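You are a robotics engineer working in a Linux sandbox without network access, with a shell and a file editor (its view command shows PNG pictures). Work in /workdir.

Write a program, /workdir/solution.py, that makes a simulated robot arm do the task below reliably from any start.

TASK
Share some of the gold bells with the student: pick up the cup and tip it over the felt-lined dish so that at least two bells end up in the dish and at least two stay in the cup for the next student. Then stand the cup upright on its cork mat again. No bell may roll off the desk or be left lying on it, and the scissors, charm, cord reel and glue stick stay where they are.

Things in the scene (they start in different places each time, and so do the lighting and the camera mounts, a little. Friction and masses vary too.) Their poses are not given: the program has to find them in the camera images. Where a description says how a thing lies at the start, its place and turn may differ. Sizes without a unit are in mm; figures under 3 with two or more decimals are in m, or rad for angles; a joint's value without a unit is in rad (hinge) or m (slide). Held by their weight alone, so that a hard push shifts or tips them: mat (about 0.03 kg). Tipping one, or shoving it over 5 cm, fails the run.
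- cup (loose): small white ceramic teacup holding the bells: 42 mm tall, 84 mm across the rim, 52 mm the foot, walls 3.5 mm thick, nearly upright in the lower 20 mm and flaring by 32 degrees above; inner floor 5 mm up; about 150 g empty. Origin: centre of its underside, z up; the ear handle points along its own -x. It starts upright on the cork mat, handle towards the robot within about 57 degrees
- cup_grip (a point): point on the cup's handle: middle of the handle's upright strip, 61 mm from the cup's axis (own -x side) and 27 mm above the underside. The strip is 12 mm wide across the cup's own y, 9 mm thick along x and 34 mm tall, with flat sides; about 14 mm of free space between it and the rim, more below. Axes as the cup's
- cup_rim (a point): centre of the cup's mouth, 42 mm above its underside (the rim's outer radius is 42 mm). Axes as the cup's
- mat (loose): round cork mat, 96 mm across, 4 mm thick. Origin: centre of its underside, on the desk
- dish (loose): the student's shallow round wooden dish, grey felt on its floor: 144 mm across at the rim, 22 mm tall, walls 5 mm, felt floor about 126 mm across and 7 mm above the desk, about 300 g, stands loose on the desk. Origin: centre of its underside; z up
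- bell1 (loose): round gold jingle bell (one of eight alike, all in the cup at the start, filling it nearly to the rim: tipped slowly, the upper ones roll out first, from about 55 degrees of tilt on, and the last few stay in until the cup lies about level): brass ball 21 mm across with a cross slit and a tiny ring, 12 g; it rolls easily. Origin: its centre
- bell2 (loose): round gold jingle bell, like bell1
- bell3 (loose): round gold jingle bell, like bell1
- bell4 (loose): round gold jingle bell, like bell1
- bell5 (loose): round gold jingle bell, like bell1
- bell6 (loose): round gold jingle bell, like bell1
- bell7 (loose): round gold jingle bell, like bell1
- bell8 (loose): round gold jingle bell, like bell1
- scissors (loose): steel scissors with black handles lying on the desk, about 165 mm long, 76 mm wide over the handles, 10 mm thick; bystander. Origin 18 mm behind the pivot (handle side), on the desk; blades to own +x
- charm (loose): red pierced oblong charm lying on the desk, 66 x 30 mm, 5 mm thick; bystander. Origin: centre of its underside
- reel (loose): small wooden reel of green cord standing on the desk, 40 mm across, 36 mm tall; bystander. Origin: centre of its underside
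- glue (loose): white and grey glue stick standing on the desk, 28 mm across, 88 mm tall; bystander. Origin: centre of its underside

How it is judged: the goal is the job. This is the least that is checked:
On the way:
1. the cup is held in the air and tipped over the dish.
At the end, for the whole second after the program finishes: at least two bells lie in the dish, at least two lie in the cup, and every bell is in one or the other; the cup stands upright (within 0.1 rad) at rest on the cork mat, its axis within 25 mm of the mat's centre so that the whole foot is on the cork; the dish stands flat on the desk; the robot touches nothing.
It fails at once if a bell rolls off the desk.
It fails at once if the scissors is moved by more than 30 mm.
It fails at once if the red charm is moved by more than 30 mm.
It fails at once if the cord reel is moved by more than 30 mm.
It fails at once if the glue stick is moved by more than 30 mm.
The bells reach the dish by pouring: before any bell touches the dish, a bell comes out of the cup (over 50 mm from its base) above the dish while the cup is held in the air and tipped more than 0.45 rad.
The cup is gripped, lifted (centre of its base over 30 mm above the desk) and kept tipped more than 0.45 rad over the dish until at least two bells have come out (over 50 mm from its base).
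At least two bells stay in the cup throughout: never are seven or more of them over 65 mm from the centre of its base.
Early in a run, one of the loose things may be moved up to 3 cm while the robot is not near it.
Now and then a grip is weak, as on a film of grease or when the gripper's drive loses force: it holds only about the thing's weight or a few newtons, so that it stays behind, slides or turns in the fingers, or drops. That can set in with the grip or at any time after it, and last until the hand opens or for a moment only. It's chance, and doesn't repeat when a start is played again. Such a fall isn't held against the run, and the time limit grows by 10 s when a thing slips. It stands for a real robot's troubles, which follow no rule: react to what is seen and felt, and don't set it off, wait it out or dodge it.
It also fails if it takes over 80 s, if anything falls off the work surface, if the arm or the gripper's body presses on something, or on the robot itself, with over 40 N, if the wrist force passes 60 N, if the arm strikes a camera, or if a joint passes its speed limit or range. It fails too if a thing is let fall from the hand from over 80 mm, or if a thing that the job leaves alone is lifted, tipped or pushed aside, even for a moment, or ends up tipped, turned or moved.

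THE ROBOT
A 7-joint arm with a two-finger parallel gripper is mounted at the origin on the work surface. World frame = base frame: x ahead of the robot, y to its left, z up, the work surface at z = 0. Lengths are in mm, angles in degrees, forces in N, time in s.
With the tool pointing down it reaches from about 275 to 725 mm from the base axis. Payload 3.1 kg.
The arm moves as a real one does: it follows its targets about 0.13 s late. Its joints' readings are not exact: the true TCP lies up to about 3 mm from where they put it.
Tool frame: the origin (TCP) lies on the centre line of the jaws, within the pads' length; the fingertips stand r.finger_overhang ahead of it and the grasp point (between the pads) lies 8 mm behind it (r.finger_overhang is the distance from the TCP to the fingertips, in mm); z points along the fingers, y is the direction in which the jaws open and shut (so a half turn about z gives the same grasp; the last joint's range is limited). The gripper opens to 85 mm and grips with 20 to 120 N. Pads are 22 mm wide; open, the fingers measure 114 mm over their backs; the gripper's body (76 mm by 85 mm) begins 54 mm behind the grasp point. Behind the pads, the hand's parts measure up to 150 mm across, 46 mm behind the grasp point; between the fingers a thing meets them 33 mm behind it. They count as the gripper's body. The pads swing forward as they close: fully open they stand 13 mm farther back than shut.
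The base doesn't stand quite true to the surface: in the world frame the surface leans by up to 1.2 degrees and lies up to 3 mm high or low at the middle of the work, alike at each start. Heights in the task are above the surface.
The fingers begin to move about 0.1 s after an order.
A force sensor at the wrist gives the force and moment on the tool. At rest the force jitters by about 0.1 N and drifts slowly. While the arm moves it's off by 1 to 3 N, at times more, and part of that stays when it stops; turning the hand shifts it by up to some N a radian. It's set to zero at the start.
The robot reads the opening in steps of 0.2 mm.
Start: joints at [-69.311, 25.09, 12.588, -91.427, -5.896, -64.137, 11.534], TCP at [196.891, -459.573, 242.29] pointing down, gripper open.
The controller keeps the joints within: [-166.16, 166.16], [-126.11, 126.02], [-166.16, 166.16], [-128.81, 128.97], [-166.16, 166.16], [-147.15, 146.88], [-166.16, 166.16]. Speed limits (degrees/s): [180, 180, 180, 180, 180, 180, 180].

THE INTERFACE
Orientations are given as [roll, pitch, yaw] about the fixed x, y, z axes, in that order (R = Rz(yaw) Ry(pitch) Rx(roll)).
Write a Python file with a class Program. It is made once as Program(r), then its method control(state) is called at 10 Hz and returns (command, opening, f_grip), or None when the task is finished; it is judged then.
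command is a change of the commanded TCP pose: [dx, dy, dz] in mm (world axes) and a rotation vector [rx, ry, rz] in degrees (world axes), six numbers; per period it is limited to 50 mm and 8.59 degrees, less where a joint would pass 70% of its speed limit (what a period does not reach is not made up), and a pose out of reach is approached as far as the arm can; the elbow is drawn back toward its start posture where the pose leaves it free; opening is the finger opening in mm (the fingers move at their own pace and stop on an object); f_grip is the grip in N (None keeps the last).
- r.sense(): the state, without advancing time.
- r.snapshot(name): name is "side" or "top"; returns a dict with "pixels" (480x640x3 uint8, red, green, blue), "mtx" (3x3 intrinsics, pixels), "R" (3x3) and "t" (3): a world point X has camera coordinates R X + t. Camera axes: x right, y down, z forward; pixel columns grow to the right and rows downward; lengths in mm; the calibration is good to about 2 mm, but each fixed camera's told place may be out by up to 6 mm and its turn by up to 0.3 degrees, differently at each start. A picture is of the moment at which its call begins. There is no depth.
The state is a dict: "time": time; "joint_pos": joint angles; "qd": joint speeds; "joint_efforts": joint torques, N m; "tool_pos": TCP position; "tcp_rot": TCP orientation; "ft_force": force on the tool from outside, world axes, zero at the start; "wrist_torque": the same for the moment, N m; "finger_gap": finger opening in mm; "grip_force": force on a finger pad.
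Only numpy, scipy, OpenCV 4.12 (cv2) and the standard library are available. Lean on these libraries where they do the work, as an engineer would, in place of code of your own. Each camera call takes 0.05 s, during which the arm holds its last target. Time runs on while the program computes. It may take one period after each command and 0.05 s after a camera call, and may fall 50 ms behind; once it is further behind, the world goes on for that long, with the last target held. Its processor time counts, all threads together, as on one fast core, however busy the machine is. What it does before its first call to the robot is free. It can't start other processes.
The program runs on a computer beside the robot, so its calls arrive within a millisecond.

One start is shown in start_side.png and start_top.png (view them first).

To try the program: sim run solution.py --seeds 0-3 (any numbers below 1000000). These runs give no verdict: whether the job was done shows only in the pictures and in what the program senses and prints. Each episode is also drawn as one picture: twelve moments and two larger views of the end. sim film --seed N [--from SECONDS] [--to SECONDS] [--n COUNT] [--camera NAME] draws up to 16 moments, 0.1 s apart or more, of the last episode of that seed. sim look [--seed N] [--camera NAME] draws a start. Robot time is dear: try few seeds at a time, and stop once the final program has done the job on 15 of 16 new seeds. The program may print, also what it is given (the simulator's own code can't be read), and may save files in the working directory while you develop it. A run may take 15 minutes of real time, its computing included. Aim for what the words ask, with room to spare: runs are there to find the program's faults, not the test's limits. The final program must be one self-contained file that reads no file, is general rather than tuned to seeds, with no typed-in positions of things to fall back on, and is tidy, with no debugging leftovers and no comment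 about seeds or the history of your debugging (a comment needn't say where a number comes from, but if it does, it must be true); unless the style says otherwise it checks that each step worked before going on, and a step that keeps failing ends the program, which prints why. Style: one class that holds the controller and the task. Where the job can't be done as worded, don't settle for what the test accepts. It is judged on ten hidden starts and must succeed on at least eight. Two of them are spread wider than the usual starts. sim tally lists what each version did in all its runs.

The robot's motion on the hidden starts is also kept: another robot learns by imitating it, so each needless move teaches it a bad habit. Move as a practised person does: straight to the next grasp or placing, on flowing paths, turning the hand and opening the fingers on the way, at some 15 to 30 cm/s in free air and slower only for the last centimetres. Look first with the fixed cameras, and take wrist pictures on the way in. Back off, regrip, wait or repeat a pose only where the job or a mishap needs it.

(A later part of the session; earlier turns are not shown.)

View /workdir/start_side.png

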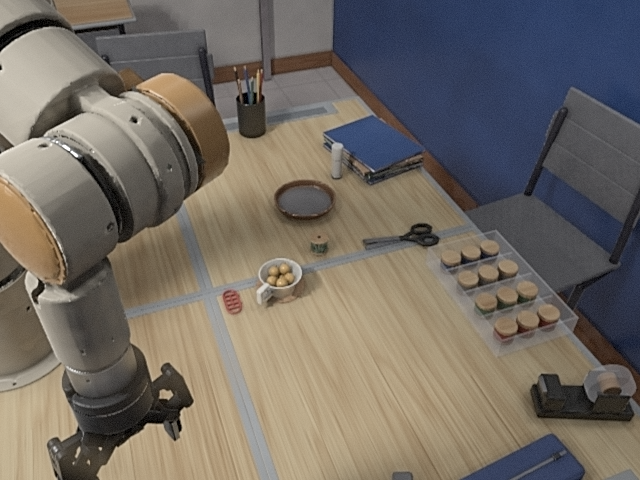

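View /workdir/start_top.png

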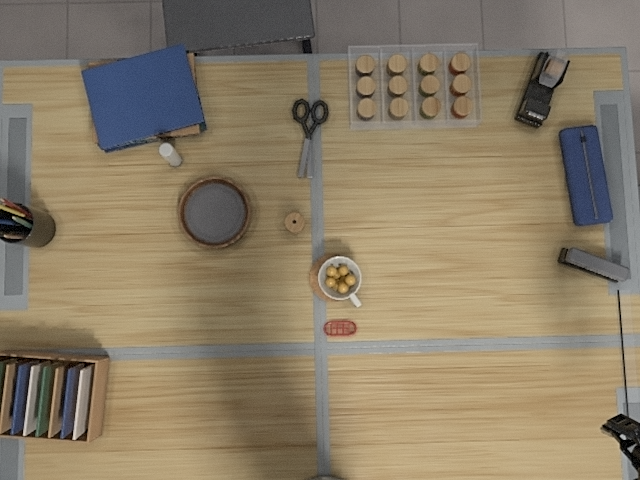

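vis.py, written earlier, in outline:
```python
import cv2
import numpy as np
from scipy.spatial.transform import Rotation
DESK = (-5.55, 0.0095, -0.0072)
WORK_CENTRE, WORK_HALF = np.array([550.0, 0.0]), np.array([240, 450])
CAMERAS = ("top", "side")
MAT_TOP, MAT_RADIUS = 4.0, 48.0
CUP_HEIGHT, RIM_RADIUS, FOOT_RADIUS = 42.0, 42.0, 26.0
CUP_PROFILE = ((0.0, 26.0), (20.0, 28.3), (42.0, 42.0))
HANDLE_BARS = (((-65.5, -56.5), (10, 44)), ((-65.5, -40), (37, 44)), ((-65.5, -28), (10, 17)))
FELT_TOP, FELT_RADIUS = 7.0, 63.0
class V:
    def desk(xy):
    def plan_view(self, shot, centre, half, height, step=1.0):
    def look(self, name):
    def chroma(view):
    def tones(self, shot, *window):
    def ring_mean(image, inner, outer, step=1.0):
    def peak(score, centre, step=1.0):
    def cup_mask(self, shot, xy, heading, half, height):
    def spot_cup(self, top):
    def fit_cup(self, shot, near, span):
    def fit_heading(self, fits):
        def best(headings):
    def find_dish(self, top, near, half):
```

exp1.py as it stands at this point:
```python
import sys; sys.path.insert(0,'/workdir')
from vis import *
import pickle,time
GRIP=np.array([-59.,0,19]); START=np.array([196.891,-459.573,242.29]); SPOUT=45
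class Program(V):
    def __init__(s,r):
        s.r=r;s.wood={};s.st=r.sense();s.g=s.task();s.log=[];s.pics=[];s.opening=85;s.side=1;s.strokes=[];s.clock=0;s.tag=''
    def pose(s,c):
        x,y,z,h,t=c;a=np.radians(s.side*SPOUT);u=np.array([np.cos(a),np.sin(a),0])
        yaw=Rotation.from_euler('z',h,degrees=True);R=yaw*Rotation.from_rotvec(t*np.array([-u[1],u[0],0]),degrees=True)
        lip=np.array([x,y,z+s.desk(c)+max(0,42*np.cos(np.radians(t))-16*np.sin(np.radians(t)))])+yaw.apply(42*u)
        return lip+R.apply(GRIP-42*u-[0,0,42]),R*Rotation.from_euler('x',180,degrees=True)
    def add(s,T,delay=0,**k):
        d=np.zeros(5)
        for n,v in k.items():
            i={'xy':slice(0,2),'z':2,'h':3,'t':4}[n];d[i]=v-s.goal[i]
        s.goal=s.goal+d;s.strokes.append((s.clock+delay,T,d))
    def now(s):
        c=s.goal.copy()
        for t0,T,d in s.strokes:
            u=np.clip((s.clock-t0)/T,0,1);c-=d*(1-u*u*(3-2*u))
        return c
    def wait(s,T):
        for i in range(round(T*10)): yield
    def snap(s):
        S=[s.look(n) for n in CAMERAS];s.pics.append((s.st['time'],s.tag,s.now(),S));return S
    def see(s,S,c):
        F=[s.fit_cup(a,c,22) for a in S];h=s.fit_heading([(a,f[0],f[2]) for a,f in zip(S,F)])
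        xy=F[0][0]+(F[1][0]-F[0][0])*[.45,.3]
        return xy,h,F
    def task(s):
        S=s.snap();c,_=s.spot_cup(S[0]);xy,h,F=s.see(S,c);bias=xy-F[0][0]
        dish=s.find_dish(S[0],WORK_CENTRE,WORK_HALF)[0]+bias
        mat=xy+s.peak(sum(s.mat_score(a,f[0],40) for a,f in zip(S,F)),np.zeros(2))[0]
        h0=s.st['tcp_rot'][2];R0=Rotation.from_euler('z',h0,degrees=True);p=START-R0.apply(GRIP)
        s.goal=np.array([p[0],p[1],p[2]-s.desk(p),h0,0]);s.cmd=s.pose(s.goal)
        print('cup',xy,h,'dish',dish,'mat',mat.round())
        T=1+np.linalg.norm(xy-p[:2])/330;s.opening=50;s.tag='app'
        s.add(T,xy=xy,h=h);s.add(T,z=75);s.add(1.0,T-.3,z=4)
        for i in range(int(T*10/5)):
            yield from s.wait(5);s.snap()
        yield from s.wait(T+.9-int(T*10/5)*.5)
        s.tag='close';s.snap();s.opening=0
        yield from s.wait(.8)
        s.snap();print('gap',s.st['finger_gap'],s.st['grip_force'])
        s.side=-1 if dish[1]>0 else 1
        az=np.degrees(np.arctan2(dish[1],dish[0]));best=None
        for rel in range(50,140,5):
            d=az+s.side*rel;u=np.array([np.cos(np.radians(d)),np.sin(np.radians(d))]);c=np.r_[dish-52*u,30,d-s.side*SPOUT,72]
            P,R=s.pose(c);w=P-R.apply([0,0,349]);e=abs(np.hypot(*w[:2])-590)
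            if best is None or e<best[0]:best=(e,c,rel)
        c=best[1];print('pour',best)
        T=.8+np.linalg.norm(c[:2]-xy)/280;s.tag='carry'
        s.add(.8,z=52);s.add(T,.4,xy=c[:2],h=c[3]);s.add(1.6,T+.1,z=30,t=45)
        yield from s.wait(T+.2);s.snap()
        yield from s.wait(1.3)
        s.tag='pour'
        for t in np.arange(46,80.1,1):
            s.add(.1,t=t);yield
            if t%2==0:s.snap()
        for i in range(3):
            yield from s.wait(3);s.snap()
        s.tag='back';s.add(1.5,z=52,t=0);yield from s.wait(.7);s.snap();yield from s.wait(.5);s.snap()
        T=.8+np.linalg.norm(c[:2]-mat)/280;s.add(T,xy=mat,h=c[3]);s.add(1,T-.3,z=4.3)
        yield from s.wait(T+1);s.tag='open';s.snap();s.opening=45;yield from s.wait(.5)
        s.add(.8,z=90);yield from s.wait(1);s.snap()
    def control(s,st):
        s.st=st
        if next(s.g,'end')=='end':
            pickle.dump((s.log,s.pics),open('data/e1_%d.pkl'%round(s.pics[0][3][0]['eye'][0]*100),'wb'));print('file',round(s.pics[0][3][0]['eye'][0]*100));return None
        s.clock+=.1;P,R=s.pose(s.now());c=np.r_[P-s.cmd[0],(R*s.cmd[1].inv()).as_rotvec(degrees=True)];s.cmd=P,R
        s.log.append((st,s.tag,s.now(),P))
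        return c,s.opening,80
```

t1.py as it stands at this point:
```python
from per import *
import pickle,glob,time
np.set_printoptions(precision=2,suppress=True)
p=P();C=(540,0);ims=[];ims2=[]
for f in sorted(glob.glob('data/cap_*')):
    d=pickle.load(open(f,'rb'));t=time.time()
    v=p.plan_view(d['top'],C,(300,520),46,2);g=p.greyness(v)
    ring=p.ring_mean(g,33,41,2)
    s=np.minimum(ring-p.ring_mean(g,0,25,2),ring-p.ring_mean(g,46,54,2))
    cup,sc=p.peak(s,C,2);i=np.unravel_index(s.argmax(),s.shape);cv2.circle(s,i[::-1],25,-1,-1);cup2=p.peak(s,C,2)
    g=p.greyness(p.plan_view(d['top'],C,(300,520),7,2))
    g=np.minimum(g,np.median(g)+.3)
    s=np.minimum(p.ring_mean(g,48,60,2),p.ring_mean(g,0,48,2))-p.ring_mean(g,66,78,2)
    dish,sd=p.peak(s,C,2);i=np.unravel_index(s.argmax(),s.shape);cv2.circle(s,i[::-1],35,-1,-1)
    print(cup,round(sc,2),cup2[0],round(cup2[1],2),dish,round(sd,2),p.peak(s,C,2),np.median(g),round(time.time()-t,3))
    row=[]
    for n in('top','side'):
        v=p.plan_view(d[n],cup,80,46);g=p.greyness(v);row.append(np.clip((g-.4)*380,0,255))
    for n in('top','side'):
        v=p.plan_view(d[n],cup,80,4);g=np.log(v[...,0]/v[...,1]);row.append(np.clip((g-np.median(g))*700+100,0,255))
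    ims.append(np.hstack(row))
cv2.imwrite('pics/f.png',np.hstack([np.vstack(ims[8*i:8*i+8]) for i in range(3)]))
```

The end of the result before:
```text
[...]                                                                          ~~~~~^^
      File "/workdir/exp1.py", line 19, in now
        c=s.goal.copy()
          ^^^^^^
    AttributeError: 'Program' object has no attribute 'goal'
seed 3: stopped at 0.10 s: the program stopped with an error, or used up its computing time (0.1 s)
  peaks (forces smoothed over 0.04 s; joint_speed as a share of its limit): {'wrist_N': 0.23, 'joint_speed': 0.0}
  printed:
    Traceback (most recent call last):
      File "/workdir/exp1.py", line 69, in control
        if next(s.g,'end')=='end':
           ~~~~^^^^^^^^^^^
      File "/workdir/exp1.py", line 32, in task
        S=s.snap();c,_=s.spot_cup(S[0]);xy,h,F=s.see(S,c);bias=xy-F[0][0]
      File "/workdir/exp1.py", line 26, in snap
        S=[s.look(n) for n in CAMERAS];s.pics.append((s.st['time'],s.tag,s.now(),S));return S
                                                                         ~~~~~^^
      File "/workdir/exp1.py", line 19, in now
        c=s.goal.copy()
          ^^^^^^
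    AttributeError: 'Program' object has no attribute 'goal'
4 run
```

```bash
cd /workdir; sed -i "s/s.tag=''/s.tag='';s.goal=np.zeros(5)/" exp1.py; sim run exp1.py --seeds 0-3
```

```text
seed 0: ran (59.1 s)
  peaks (forces smoothed over 0.04 s; joint_speed as a share of its limit): {'wrist_N': 4.88, 'joint_speed': 0.43}
  printed:
    cup [495.4 262.8] 47.88144201039636 dish [484.4 -91.2] mat [485. 250.]
    gap 10.962 77.96439981088042
    pour (np.float64(1.693668087998958), array([ 461.88040078, -138.07075475,   30.        ,   19.33750143,
             72.        ]), 75)
    file 44696
seed 1: ran (50.5 s)
  peaks (forces smoothed over 0.04 s; joint_speed as a share of its limit): {'wrist_N': 6.04, 'joint_speed': 0.49}
  printed:
    cup [ 450.8 -246.8] -22.3235797375171 dish [611.8 357.2] mat [ 463. -255.]
    gap 10.759 78.07062001164013
    pour (np.float64(10.877646276328392), array([607.01610575, 408.97947813,  30.        , -39.72144091,
            72.        ]), 115)
    file 42931
seed 2: ran (57.5 s)
  peaks (forces smoothed over 0.04 s; joint_speed as a share of its limit): {'wrist_N': 5.0, 'joint_speed': 0.41}
  printed:
    cup [600.65  57.2 ] -21.68545433005525 dish [ 554.65 -116.8 ] mat [597.  56.]
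    gap 10.962 77.37794436514378
    pour (np.float64(2.365072357617805), array([ 543.93468088, -167.68400472,   30.        ,   33.10821831,
             72.        ]), 90)
    file 44071
seed 3: ran (49.49 s, 0.09 s of it while the program computed)
  peaks (forces smoothed over 0.04 s; joint_speed as a share of its limit): {'wrist_N': 5.25, 'joint_speed': 0.45}
  printed:
    cup [ 566.1 -273.7] 10.208069376877983 dish [521.1 166.3] mat [ 575. -270.]
    gap 10.759 77.80974201858044
    pour (np.float64(7.31707300202936), array([501.03323868, 214.27212827,  30.        , -22.30042147,
            72.        ]), 85)
    file 45373
seed 0 drawn, picture: /workdir/pics/film_35_0.png
seed 1 drawn, picture: /workdir/pics/film_35_1.png
seed 2 drawn, picture: /workdir/pics/film_35_2.png
seed 3 drawn, picture: /workdir/pics/film_35_3.png
4 run
```

View /workdir/pics/film_35_0.png

```bash
cd /workdir; cat > v1.py <<'E'
from vis import *
import pickle,sys
p=V()
def sheet(f,dish,out):
    log,pics=pickle.load(open(f,'rb'));A=[]
    for t,tag,c,S in pics:
        if tag in('pour','back') and (c[4]>53 or tag=='back'):
            col=[]
            for s in S:
                v=p.plan_view(s,np.array(dish),100,17,2).clip(0,255).astype(np.uint8)[::-1,::-1,::-1].copy();cv2.putText(v,'%.0f'%c[4],(2,12),0,.45,(0,0,255));col.append(v)
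            A.append(np.vstack(col))
    return np.hstack(A)
I=[sheet('data/e1_%d.pkl'%n,d,0) for n,d in((44696,(484,-91)),(42931,(612,357)),(44071,(555,-117)),(45373,(521,166)))]
cv2.imwrite('pics/f.png',np.vstack(I))
log,pics=pickle.load(open('data/e1_44696.pkl','rb'));print([round(l[0]['time'],2) for l in log[:60]])
E
python3 v1.py
```

View /workdir/pics/f.png

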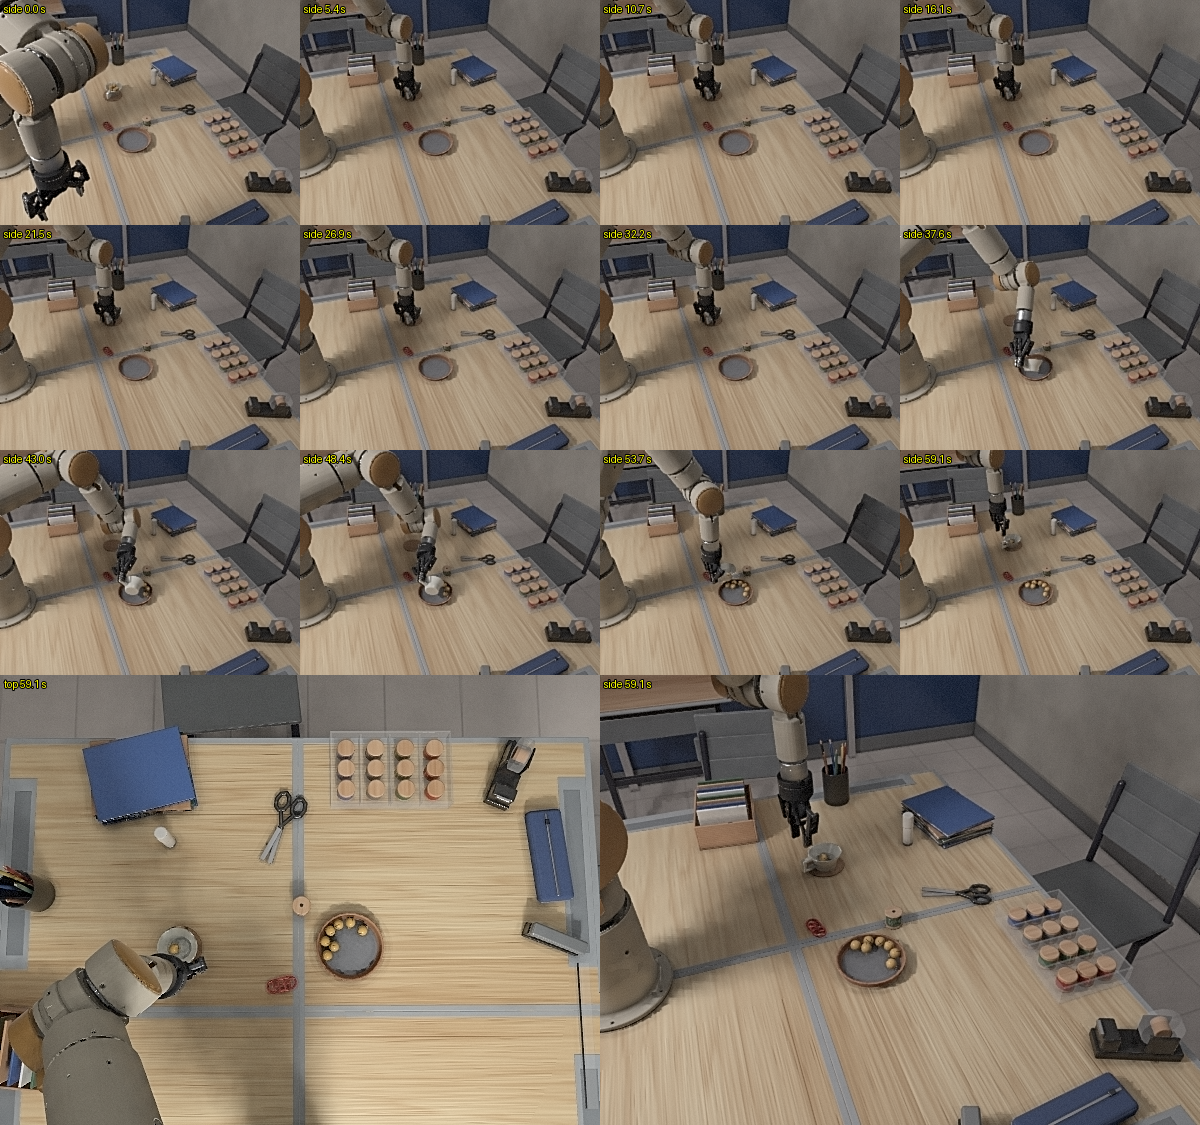

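```text
[0.0, 0.2, 0.3, 0.4, 0.5, 0.6, 0.7, 0.8, 0.9, 1.0, 1.1, 1.2, 1.3, 1.4, 1.5, 1.6, 1.7, 1.8, 1.9, 2.0, 2.1, 2.2, 2.3, 2.4, 2.5, 2.6, 2.7, 2.8, 2.9, 3.0, 3.1, 3.2, 3.3, 3.4, 3.5, 3.6, 3.7, 3.8, 3.9, 4.0, 4.1, 4.2, 4.3, 4.4, 4.5, 4.6, 4.7, 4.8, 4.9, 5.0, 5.1, 5.3, 5.4, 5.5, 5.6, 5.7, 5.8, 5.9, 6.0, 6.1]
```

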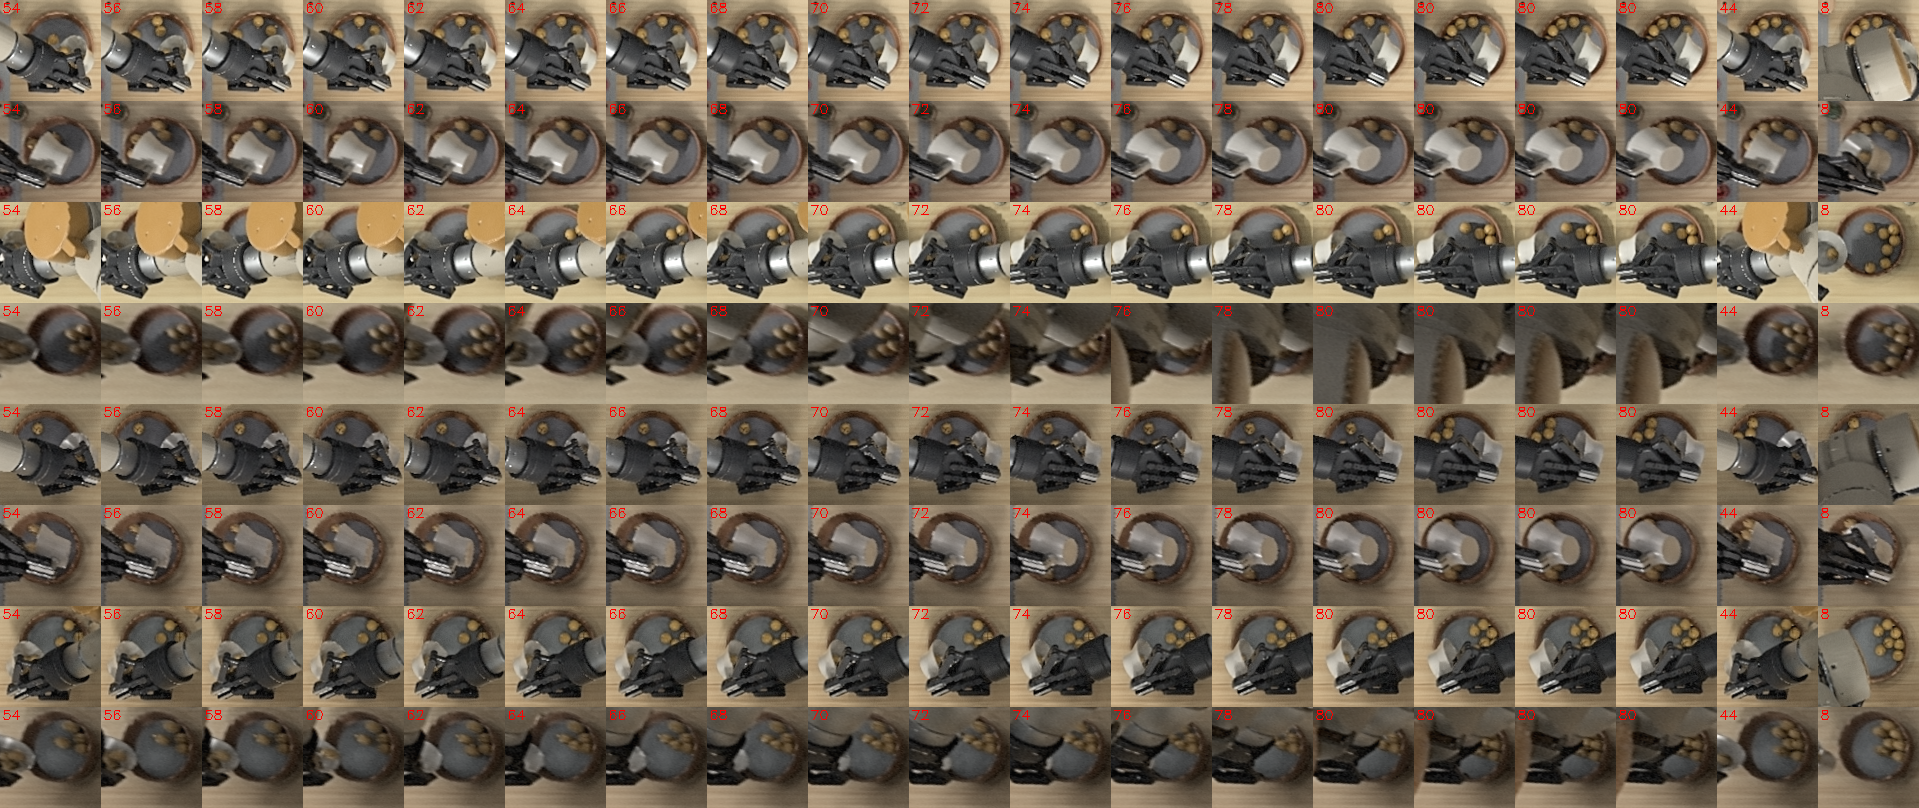

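```bash
cd /workdir; sed -i 's/(c\[4\]>53 or tag==.back.)/(c[4]<62 and tag=="pour")/; s/100,17,2)/100,17,1)/' v1.py; python3 v1.py >/dev/null; cat > v2.py <<'E'
import pickle,numpy as np,cv2,sys
from scipy.spatial.transform import Rotation as Ro
np.set_printoptions(precision=3,suppress=True,linewidth=190)
def plot(series,w=1800,h=220):
    im=np.full((h,w,3),255,np.uint8);lo=min(s.min() for s in series);hi=max(s.max() for s in series)
    for s,c in zip(series,[(0,0,255),(0,160,0),(255,0,0),(0,0,0)]):
        cv2.polylines(im,[np.c_[np.linspace(0,w,len(s)),(h-5)-(s-lo)/(hi-lo+1e-9)*(h-10)].astype(np.int32)],False,c)
    cv2.putText(im,'%.2f..%.2f'%(lo,hi),(5,15),0,.5,(0,0,0));return im
if __name__=='__main__':
  I=[]
  for n in(44696,42931,44071,45373):
    log,_=pickle.load(open('data/e1_%d.pkl'%n,'rb'))
    R=Ro.from_euler('xyz',[l[0]['tcp_rot'] for l in log],degrees=True)
    F=R.inv().apply([l[0]['ft_force'] for l in log]);T=R.inv().apply([l[0]['wrist_torque'] for l in log]);g=R.inv().apply([0,0,-1.])
    i0=[l[1] for l in log].index('close')-5
    if n==44696:
        for i in range(i0,len(log),2):print(i,log[i][1],log[i][2][2:].round(1),F[i],T[i],log[i][0]['finger_gap'],round(log[i][0]['grip_force'],1),(log[i][0]['tool_pos']-log[i-1][3]).round(1))
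    T=T-0.03*np.c_[-F[:,1],F[:,0],0*F[:,0]]
    I.append(plot([T[i0:,0],T[i0:,1],T[i0:,2],np.array([l[2][4]/100 for l in log[i0:]])],h=330))
  cv2.imwrite('pics/g.png',np.vstack(I))
E
python3 v2.py
```

View /workdir/pics/f.png

View /workdir/pics/g.png

```text
309 app [ 4.  47.9  0. ] [-10.283  -0.208   0.165] [ 0.023 -0.359 -0.095] 49.938 0.0 [ 0. -0. -0.]
311 app [ 4.  47.9  0. ] [-10.441  -0.195  -0.07 ] [ 0.031 -0.337 -0.094] 49.938 0.0 [ 0. -0.  0.]
313 app [ 4.  47.9  0. ] [-10.142  -0.287   0.119] [ 0.033 -0.352 -0.096] 49.938 0.0 [0. 0. 0.]
315 close [ 4.  47.9  0. ] [-10.199  -0.1    -0.032] [ 0.033 -0.351 -0.093] 49.938 0.0 [ 0.  0. -0.]
317 close [ 4.  47.9  0. ] [-10.129  -0.563   0.013] [ 0.028 -0.351 -0.098] 21.721 0.0 [-0. -0.  0.]
319 close [ 4.  47.9  0. ] [-10.972  -0.736  -3.103] [ 0.054 -0.366 -0.106] 10.962 78.0 [ 0.1 -0.   0.2]
321 close [ 4.  47.9  0. ] [-11.181  -0.965  -3.46 ] [ 0.023 -0.369 -0.093] 10.962 78.0 [ 0.1 -0.1  0.1]
323 carry [11.5 47.9  0. ] [-10.302  -0.154  -2.79 ] [-0.1   -0.17  -0.091] 10.962 78.0 [ 0.1 -0.1 -1.9]
325 carry [28.  47.9  0. ] [-11.49   -1.088   3.609] [ 0.069 -0.617 -0.102] 10.962 77.8 [ -3.3  -2.4 -12. ]
327 carry [44.5 47.2  0. ] [-9.553 -0.014  2.467] [ 0.067 -0.422 -0.098] 10.962 77.9 [ -1.2   2.8 -10.8]
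329 carry [52.  45.5  0. ] [-8.648  1.143  0.891] [-0.008 -0.341 -0.088] 10.962 77.9 [ 4.5 14.3 -5.3]
331 carry [52.  42.8  0. ] [-10.8     0.228   0.648] [ 0.052 -0.53  -0.097] 10.962 77.9 [ 1.4 18.8 -0.4]
333 carry [52.  39.5  0. ] [-9.964  0.282  3.134] [ 0.028 -0.437 -0.091] 10.962 77.9 [ 2.8 23.2 -0.3]
335 carry [52.  35.9  0. ] [-10.155   0.183   2.52 ] [ 0.03  -0.443 -0.089] 10.962 77.9 [ 3.5 26.7 -0.1]
337 carry [52. 32.  0.] [-10.5     1.184   1.796] [-0.005 -0.44  -0.073] 10.962 77.9 [ 3.8 28.6  0. ]
339 carry [52.  28.3  0. ] [-8.917 -0.073  2.702] [-0.024 -0.45  -0.081] 10.962 77.9 [ 3.6 28.5  0.1]
341 carry [52. 25.  0.] [-9.796  1.948  3.33 ] [-0.04  -0.435 -0.083] 10.962 77.9 [ 3.1 26.4  0.2]
343 carry [52.  22.2  0. ] [-8.718  1.108  1.94 ] [-0.068 -0.427 -0.071] 10.962 77.9 [ 0.9 22.6  0.1]
345 carry [51.9 20.2  0.2] [-8.766  1.796  2.5  ] [-0.084 -0.433 -0.074] 10.962 77.9 [ 1.9 16.5  2.2]
347 carry [50.4 19.4  3.3] [-8.063  0.92   2.518] [ 0.037 -0.361 -0.072] 10.962 77.9 [0.7 7.5 0.3]
349 carry [47.5 19.3  9.1] [-8.197  2.623  2.127] [-0.077 -0.354 -0.076] 10.962 77.9 [-0.9 -1.1 -1.5]
351 carry [43.8 19.3 16.8] [-8.08   1.913  2.959] [ 0.079 -0.261 -0.083] 10.962 77.9 [-1.2 -1.4 -2.6]
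353 carry [39.7 19.3 25.2] [-7.782  1.581  4.116] [ 0.196 -0.137 -0.1  ] 10.962 77.9 [-1.2 -1.2 -3.1]
355 carry [35.8 19.3 33.2] [-7.137  1.216  4.607] [ 0.335 -0.009 -0.117] 10.962 77.9 [-1.4 -1.4 -3.1]
357 carry [32.5 19.3 39.9] [-7.16   0.454  5.155] [ 0.45   0.139 -0.136] 10.962 78.0 [-1.3 -1.4 -2.9]
359 pour [30.5 19.3 45.1] [-5.98  -0.167  5.579] [ 0.576  0.286 -0.14 ] 10.962 78.0 [-1.  -1.2 -2.7]
361 pour [30.  19.3 48. ] [-6.005  0.406  6.622] [ 0.644  0.364 -0.135] 10.962 78.0 [-0.9 -2.1 -1.6]
363 pour [30.  19.3 50. ] [-5.752  0.041  6.639] [ 0.664  0.382 -0.15 ] 10.962 78.0 [-0.4 -0.8 -0.8]
365 pour [30.  19.3 52. ] [-6.025 -0.896  6.254] [ 0.692  0.41  -0.152] 10.962 78.1 [-0.4 -0.6 -0.8]
367 pour [30.  19.3 54. ] [-6.228  0.011  5.805] [ 0.696  0.421 -0.138] 10.962 78.1 [-0.4 -0.5 -0.8]
369 pour [30.  19.3 56. ] [-6.161 -0.225  6.372] [ 0.684  0.432 -0.139] 10.962 78.1 [-0.4 -0.6 -0.7]
371 pour [30.  19.3 58. ] [-5.127 -0.773  6.417] [ 0.706  0.471 -0.142] 10.962 78.1 [-0.5 -0.6 -0.8]
373 pour [30.  19.3 60. ] [-5.772 -0.995  6.223] [ 0.737  0.478 -0.144] 10.962 78.1 [-0.5 -0.6 -0.7]
375 pour [30.  19.3 62. ] [-5.623 -1.226  6.411] [ 0.748  0.5   -0.136] 10.962 78.2 [-0.5 -0.7 -0.7]
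377 pour [30.  19.3 64. ] [-5.483 -1.353  6.055] [ 0.755  0.52  -0.137] 10.962 78.2 [-0.5 -0.7 -0.6]
379 pour [30.  19.3 66. ] [-4.945 -1.048  6.29 ] [ 0.78   0.532 -0.14 ] 10.962 78.2 [-0.7 -1.  -0.6]
381 pour [30.  19.3 68. ] [-5.153 -1.306  6.346] [ 0.794  0.56  -0.132] 10.962 78.2 [-0.6 -0.6 -0.6]
383 pour [30.  19.3 70. ] [-4.743 -1.27   6.694] [ 0.806  0.564 -0.141] 10.962 78.2 [-0.6 -0.9 -0.5]
385 pour [30.  19.3 72. ] [-4.854 -1.847  6.978] [ 0.828  0.603 -0.136] 10.962 78.2 [-0.7 -1.1 -1.2]
387 pour [30.  19.3 74. ] [-4.985 -1.822  6.891] [ 0.835  0.618 -0.14 ] 10.962 78.2 [-0.7 -1.1 -1.2]
389 pour [30.  19.3 76. ] [-4.231 -2.126  7.007] [ 0.852  0.638 -0.137] 10.962 78.2 [-0.7 -0.9 -1.2]
391 pour [30.  19.3 78. ] [-4.033 -2.164  6.871] [ 0.871  0.657 -0.141] 10.962 78.2 [-0.8 -1.2 -1.1]
393 pour [30.  19.3 80. ] [-3.777 -2.323  6.713] [ 0.885  0.665 -0.137] 10.962 78.2 [-0.8 -1.  -1.1]
395 pour [30.  19.3 80. ] [-3.559 -2.42   6.99 ] [ 0.885  0.694 -0.146] 10.962 78.2 [-0.3  0.  -1. ]
397 pour [30.  19.3 80. ] [-4.011 -2.557  7.079] [ 0.866  0.666 -0.143] 10.962 78.2 [ 0.1  0.9 -0.9]
399 pour [30.  19.3 80. ] [-4.135 -1.973  6.403] [ 0.818  0.634 -0.13 ] 10.962 78.2 [ 0.5  1.9 -1.4]
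401 pour [30.  19.3 80. ] [-4.08  -2.438  6.268] [ 0.818  0.65  -0.132] 10.962 78.2 [ 0.3  0.8 -0.7]
403 pour [30.  19.3 80. ] [-4.006 -2.034  6.776] [ 0.831  0.655 -0.126] 10.962 78.2 [ 0.1  0.2 -0.2]
405 pour [30.  19.3 80. ] [-4.235 -1.961  6.662] [ 0.831  0.652 -0.127] 10.962 78.2 [ 0.   0.  -0.1]
407 pour [30.  19.3 80. ] [-3.988 -2.188  6.472] [ 0.84   0.642 -0.134] 10.962 78.2 [ 0.  0. -0.]
409 pour [30.  19.3 80. ] [-4.303 -2.42   6.436] [ 0.831  0.647 -0.129] 10.962 78.2 [ 0. -0.  0.]
411 pour [30.  19.3 80. ] [-4.316 -2.444  6.477] [ 0.834  0.661 -0.13 ] 10.962 78.2 [0. 0. 0.]
413 pour [30.  19.3 80. ] [-4.173 -2.183  6.511] [ 0.836  0.642 -0.136] 10.962 78.2 [-0.  -0.   0.1]
415 pour [30.  19.3 80. ] [-4.203 -2.347  6.691] [ 0.831  0.648 -0.126] 10.962 78.2 [-0. -0.  0.]
417 pour [30.  19.3 80. ] [-4.167 -2.236  6.515] [ 0.83   0.643 -0.133] 10.962 78.2 [-0.  0.  0.]
419 pour [30.  19.3 80. ] [-4.268 -2.578  6.616] [ 0.824  0.646 -0.133] 10.962 78.2 [ 0. -0.  0.]
421 pour [30.  19.3 80. ] [-4.434 -2.388  6.659] [ 0.837  0.645 -0.121] 10.962 78.2 [ 0. -0.  0.]
423 pour [30.  19.3 80. ] [-4.094 -2.42   6.372] [ 0.834  0.649 -0.128] 10.962 78.2 [-0. -0.  0.]
425 pour [30.  19.3 80. ] [-4.178 -2.288  6.6  ] [ 0.834  0.641 -0.123] 10.962 78.2 [-0. -0. -0.]
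427 pour [30.  19.3 80. ] [-4.046 -2.302  6.238] [ 0.836  0.648 -0.125] 10.962 78.2 [-0.  0. -0.]
429 pour [30.  19.3 80. ] [-4.279 -2.38   6.853] [ 0.826  0.644 -0.119] 10.962 78.2 [ 0.  -0.   0.1]
431 pour [30.  19.3 80. ] [-4.125 -2.459  6.577] [ 0.832  0.654 -0.127] 10.962 78.2 [-0. -0.  0.]
433 pour [30.  19.3 80. ] [-4.052 -2.329  6.654] [ 0.834  0.646 -0.133] 10.962 78.2 [-0.  0. -0.]
435 pour [30.  19.3 80. ] [-4.137 -2.393  6.441] [ 0.825  0.651 -0.132] 10.962 78.2 [0. 0. 0.]
437 pour [30.  19.3 80. ] [-4.192 -2.329  6.819] [ 0.829  0.644 -0.128] 10.962 78.2 [ 0. -0.  0.]
439 pour [30.  19.3 80. ] [-4.146 -2.482  6.521] [ 0.827  0.651 -0.128] 10.962 78.2 [-0.  0.  0.]
441 pour [30.  19.3 80. ] [-4.31  -2.373  6.393] [ 0.833  0.652 -0.127] 10.962 78.2 [-0. -0.  0.]
443 pour [30.  19.3 80. ] [-4.172 -2.416  6.644] [ 0.839  0.647 -0.13 ] 10.962 78.2 [-0. -0.  0.]
445 pour [30.  19.3 80. ] [-4.29  -2.407  6.431] [ 0.831  0.647 -0.132] 10.962 78.2 [-0.  0. -0.]
447 pour [30.  19.3 80. ] [-4.171 -2.389  6.538] [ 0.823  0.645 -0.135] 10.962 78.2 [ 0. -0.  0.]
449 pour [30.  19.3 80. ] [-4.371 -2.412  6.464] [ 0.837  0.655 -0.127] 10.962 78.2 [ 0.  0. -0.]
451 pour [30.  19.3 80. ] [-4.195 -2.401  6.785] [ 0.84   0.646 -0.134] 10.962 78.2 [-0.  0. -0.]
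453 pour [30.  19.3 80. ] [-4.278 -2.155  6.461] [ 0.83   0.649 -0.133] 10.962 78.2 [ 0. -0.  0.]
455 pour [30.  19.3 80. ] [-4.214 -2.33   6.772] [ 0.833  0.65  -0.134] 10.962 78.2 [0. 0. 0.]
457 pour [30.  19.3 80. ] [-4.164 -2.389  6.518] [ 0.825  0.644 -0.127] 10.962 78.2 [-0.  0. -0.]
459 pour [30.  19.3 80. ] [-4.291 -2.277  6.561] [ 0.833  0.65  -0.126] 10.962 78.2 [-0. -0.  0.]
461 pour [30.  19.3 80. ] [-4.118 -2.485  6.412] [ 0.83   0.66  -0.128] 10.962 78.2 [ 0.  0. -0.]
463 pour [30.  19.3 80. ] [-4.211 -2.042  6.456] [ 0.829  0.655 -0.132] 10.962 78.2 [-0.  0. -0.]
465 pour [30.  19.3 80. ] [-3.903 -2.166  6.5  ] [ 0.833  0.649 -0.13 ] 10.962 78.2 [ 0.  0. -0.]
467 pour [30.  19.3 80. ] [-4.167 -2.086  6.618] [ 0.83   0.639 -0.13 ] 10.962 78.2 [ 0.  0. -0.]
469 pour [30.  19.3 80. ] [-4.182 -2.276  6.575] [ 0.822  0.641 -0.131] 10.962 78.2 [-0. -0.  0.]
471 pour [30.  19.3 80. ] [-4.103 -2.314  6.408] [ 0.832  0.648 -0.132] 10.962 78.2 [-0. -0. -0.]
473 pour [30.  19.3 80. ] [-3.915 -2.351  6.548] [ 0.825  0.647 -0.126] 10.962 78.2 [ 0. -0. -0.]
475 pour [30.  19.3 80. ] [-4.35  -2.043  6.706] [ 0.825  0.654 -0.128] 10.962 78.2 [-0.  0.  0.]
477 pour [30.  19.3 80. ] [-4.137 -2.211  6.471] [ 0.831  0.649 -0.137] 10.962 78.2 [ 0. -0.  0.]
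479 pour [30.  19.3 80. ] [-4.028 -2.294  6.76 ] [ 0.827  0.641 -0.136] 10.962 78.2 [ 0.  0. -0.]
481 pour [30.  19.3 80. ] [-3.986 -2.465  6.514] [ 0.832  0.653 -0.122] 10.962 78.2 [-0.  0. -0.]
483 pour [30.  19.3 80. ] [-4.097 -2.276  6.45 ] [ 0.834  0.648 -0.134] 10.962 78.2 [0. 0. 0.]
485 back [31.1 19.3 76.1] [-3.161 -3.011  6.249] [ 0.882  0.722 -0.133] 10.962 78.2 [0.2 1.1 0.7]
487 back [33.9 19.3 66. ] [-4.117 -2.443  6.281] [ 0.868  0.655 -0.135] 10.962 78.2 [3.2 6.6 0.6]
489 back [37.7 19.3 51.8] [-4.723 -0.759  6.017] [ 0.77   0.565 -0.129] 10.962 78.2 [ 5.   8.9 -1.1]
491 back [42.1 19.3 36. ] [-5.876 -1.059  5.333] [ 0.626  0.391 -0.123] 10.962 78.1 [5.1 8.  2.3]
493 back [46.3 19.3 20.7] [-6.224  1.59   4.793] [ 0.429  0.279 -0.108] 10.962 78.1 [3.6 5.2 4.1]
495 back [49.7 19.3  8.3] [-7.796  1.158  3.336] [ 0.253 -0.056 -0.103] 10.962 78.1 [-1.6 -1.1  8.4]
497 back [51.7 19.3  1. ] [-7.895  1.071  1.151] [ 0.099 -0.19  -0.088] 10.962 78.1 [-3.6 -7.   6.8]
499 back [52.  19.3  0. ] [-8.675  3.424  1.541] [-0.125 -0.36  -0.06 ] 10.962 78.1 [ -4.4 -15.8   4. ]
501 back [52.  19.3  0. ] [-9.01   2.737  1.498] [-0.14  -0.396 -0.069] 10.962 78.1 [ -3.1 -23.8   1.7]
503 back [52.  19.3  0. ] [-8.772  1.94   2.548] [-0.072 -0.357 -0.065] 10.962 78.1 [ -2.3 -27.3   1.3]
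505 back [52.  19.3  0. ] [-8.352  1.593  2.172] [-0.072 -0.351 -0.073] 10.962 78.1 [ -2.  -30.9   1.6]
507 back [52.  19.3  0. ] [-8.991  1.414  1.608] [-0.057 -0.395 -0.071] 10.962 78.1 [ -3.3 -32.8   3. ]
509 back [52.  19.3  0. ] [-8.96   1.989  1.628] [-0.028 -0.379 -0.074] 10.962 78.1 [ -1.4 -31.9   3.5]
511 back [52.  19.3  0. ] [-7.52   1.318  1.071] [-0.017 -0.357 -0.077] 10.962 78.1 [ -1.3 -29.3   3.4]
513 back [52.  19.3  0. ] [-8.402  2.561  1.273] [-0.02  -0.353 -0.078] 10.962 78.1 [ -1.  -25.7   3.5]
515 back [50.3 19.3  0. ] [-8.045  1.888  1.272] [-0.006 -0.354 -0.077] 10.962 78.1 [ -0.8 -20.1   3.4]
517 back [41.  19.3  0. ] [-8.271  1.192  0.988] [ 0.004 -0.329 -0.082] 10.962 78.1 [-0.2 -9.   5.5]
519 back [27.3 19.3  0. ] [-8.656  1.826  1.481] [-0.056 -0.422 -0.074] 10.962 78.1 [-2.3 -1.5  7.2]
521 back [13.9 19.3  0. ] [-8.223  1.916  0.742] [-0.069 -0.359 -0.069] 10.962 78.1 [-0.8 -0.1  7.8]
523 back [ 5.3 19.3  0. ] [-8.117  2.147  1.745] [-0.043 -0.342 -0.061] 10.962 78.1 [-0.2  0.   6. ]
525 back [ 4.3 19.3  0. ] [-8.274  1.467  2.267] [-0.041 -0.348 -0.076] 10.962 78.1 [-0.4 -0.1  1.6]
527 back [ 4.3 19.3  0. ] [-8.319  1.965  1.416] [-0.052 -0.378 -0.072] 10.962 78.1 [-0.2 -0.5  0.1]
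529 open [ 4.3 19.3  0. ] [-8.448  1.841  2.049] [-0.05  -0.355 -0.07 ] 10.962 78.1 [ 0.3 -0.1  0.1]
531 open [ 4.3 19.3  0. ] [-8.229  1.981  0.318] [-0.05  -0.287 -0.069] 39.179 0.0 [0.4 0.  0.2]
533 open [ 8.  19.3  0. ] [-8.25   1.717 -0.114] [-0.049 -0.289 -0.067] 45.066 0.0 [0.2 0.1 0. ]
535 open [31.4 19.3  0. ] [-7.56   1.45   0.754] [-0.009 -0.254 -0.077] 45.066 0.0 [ -1.   -0.2 -12.8]
537 open [62.9 19.3  0. ] [-8.356  1.556  0.728] [-0.058 -0.28  -0.067] 45.066 0.0 [ -0.9  -0.3 -18.7]
539 open [86.3 19.3  0. ] [-8.602  3.19  -1.136] [-0.044 -0.298 -0.072] 45.066 0.0 [ -0.5   1.4 -16.2]
541 open [90.  19.3  0. ] [-7.993  2.075 -0.157] [-0.037 -0.287 -0.057] 45.066 0.0 [ 0.   1.6 -5.1]
```

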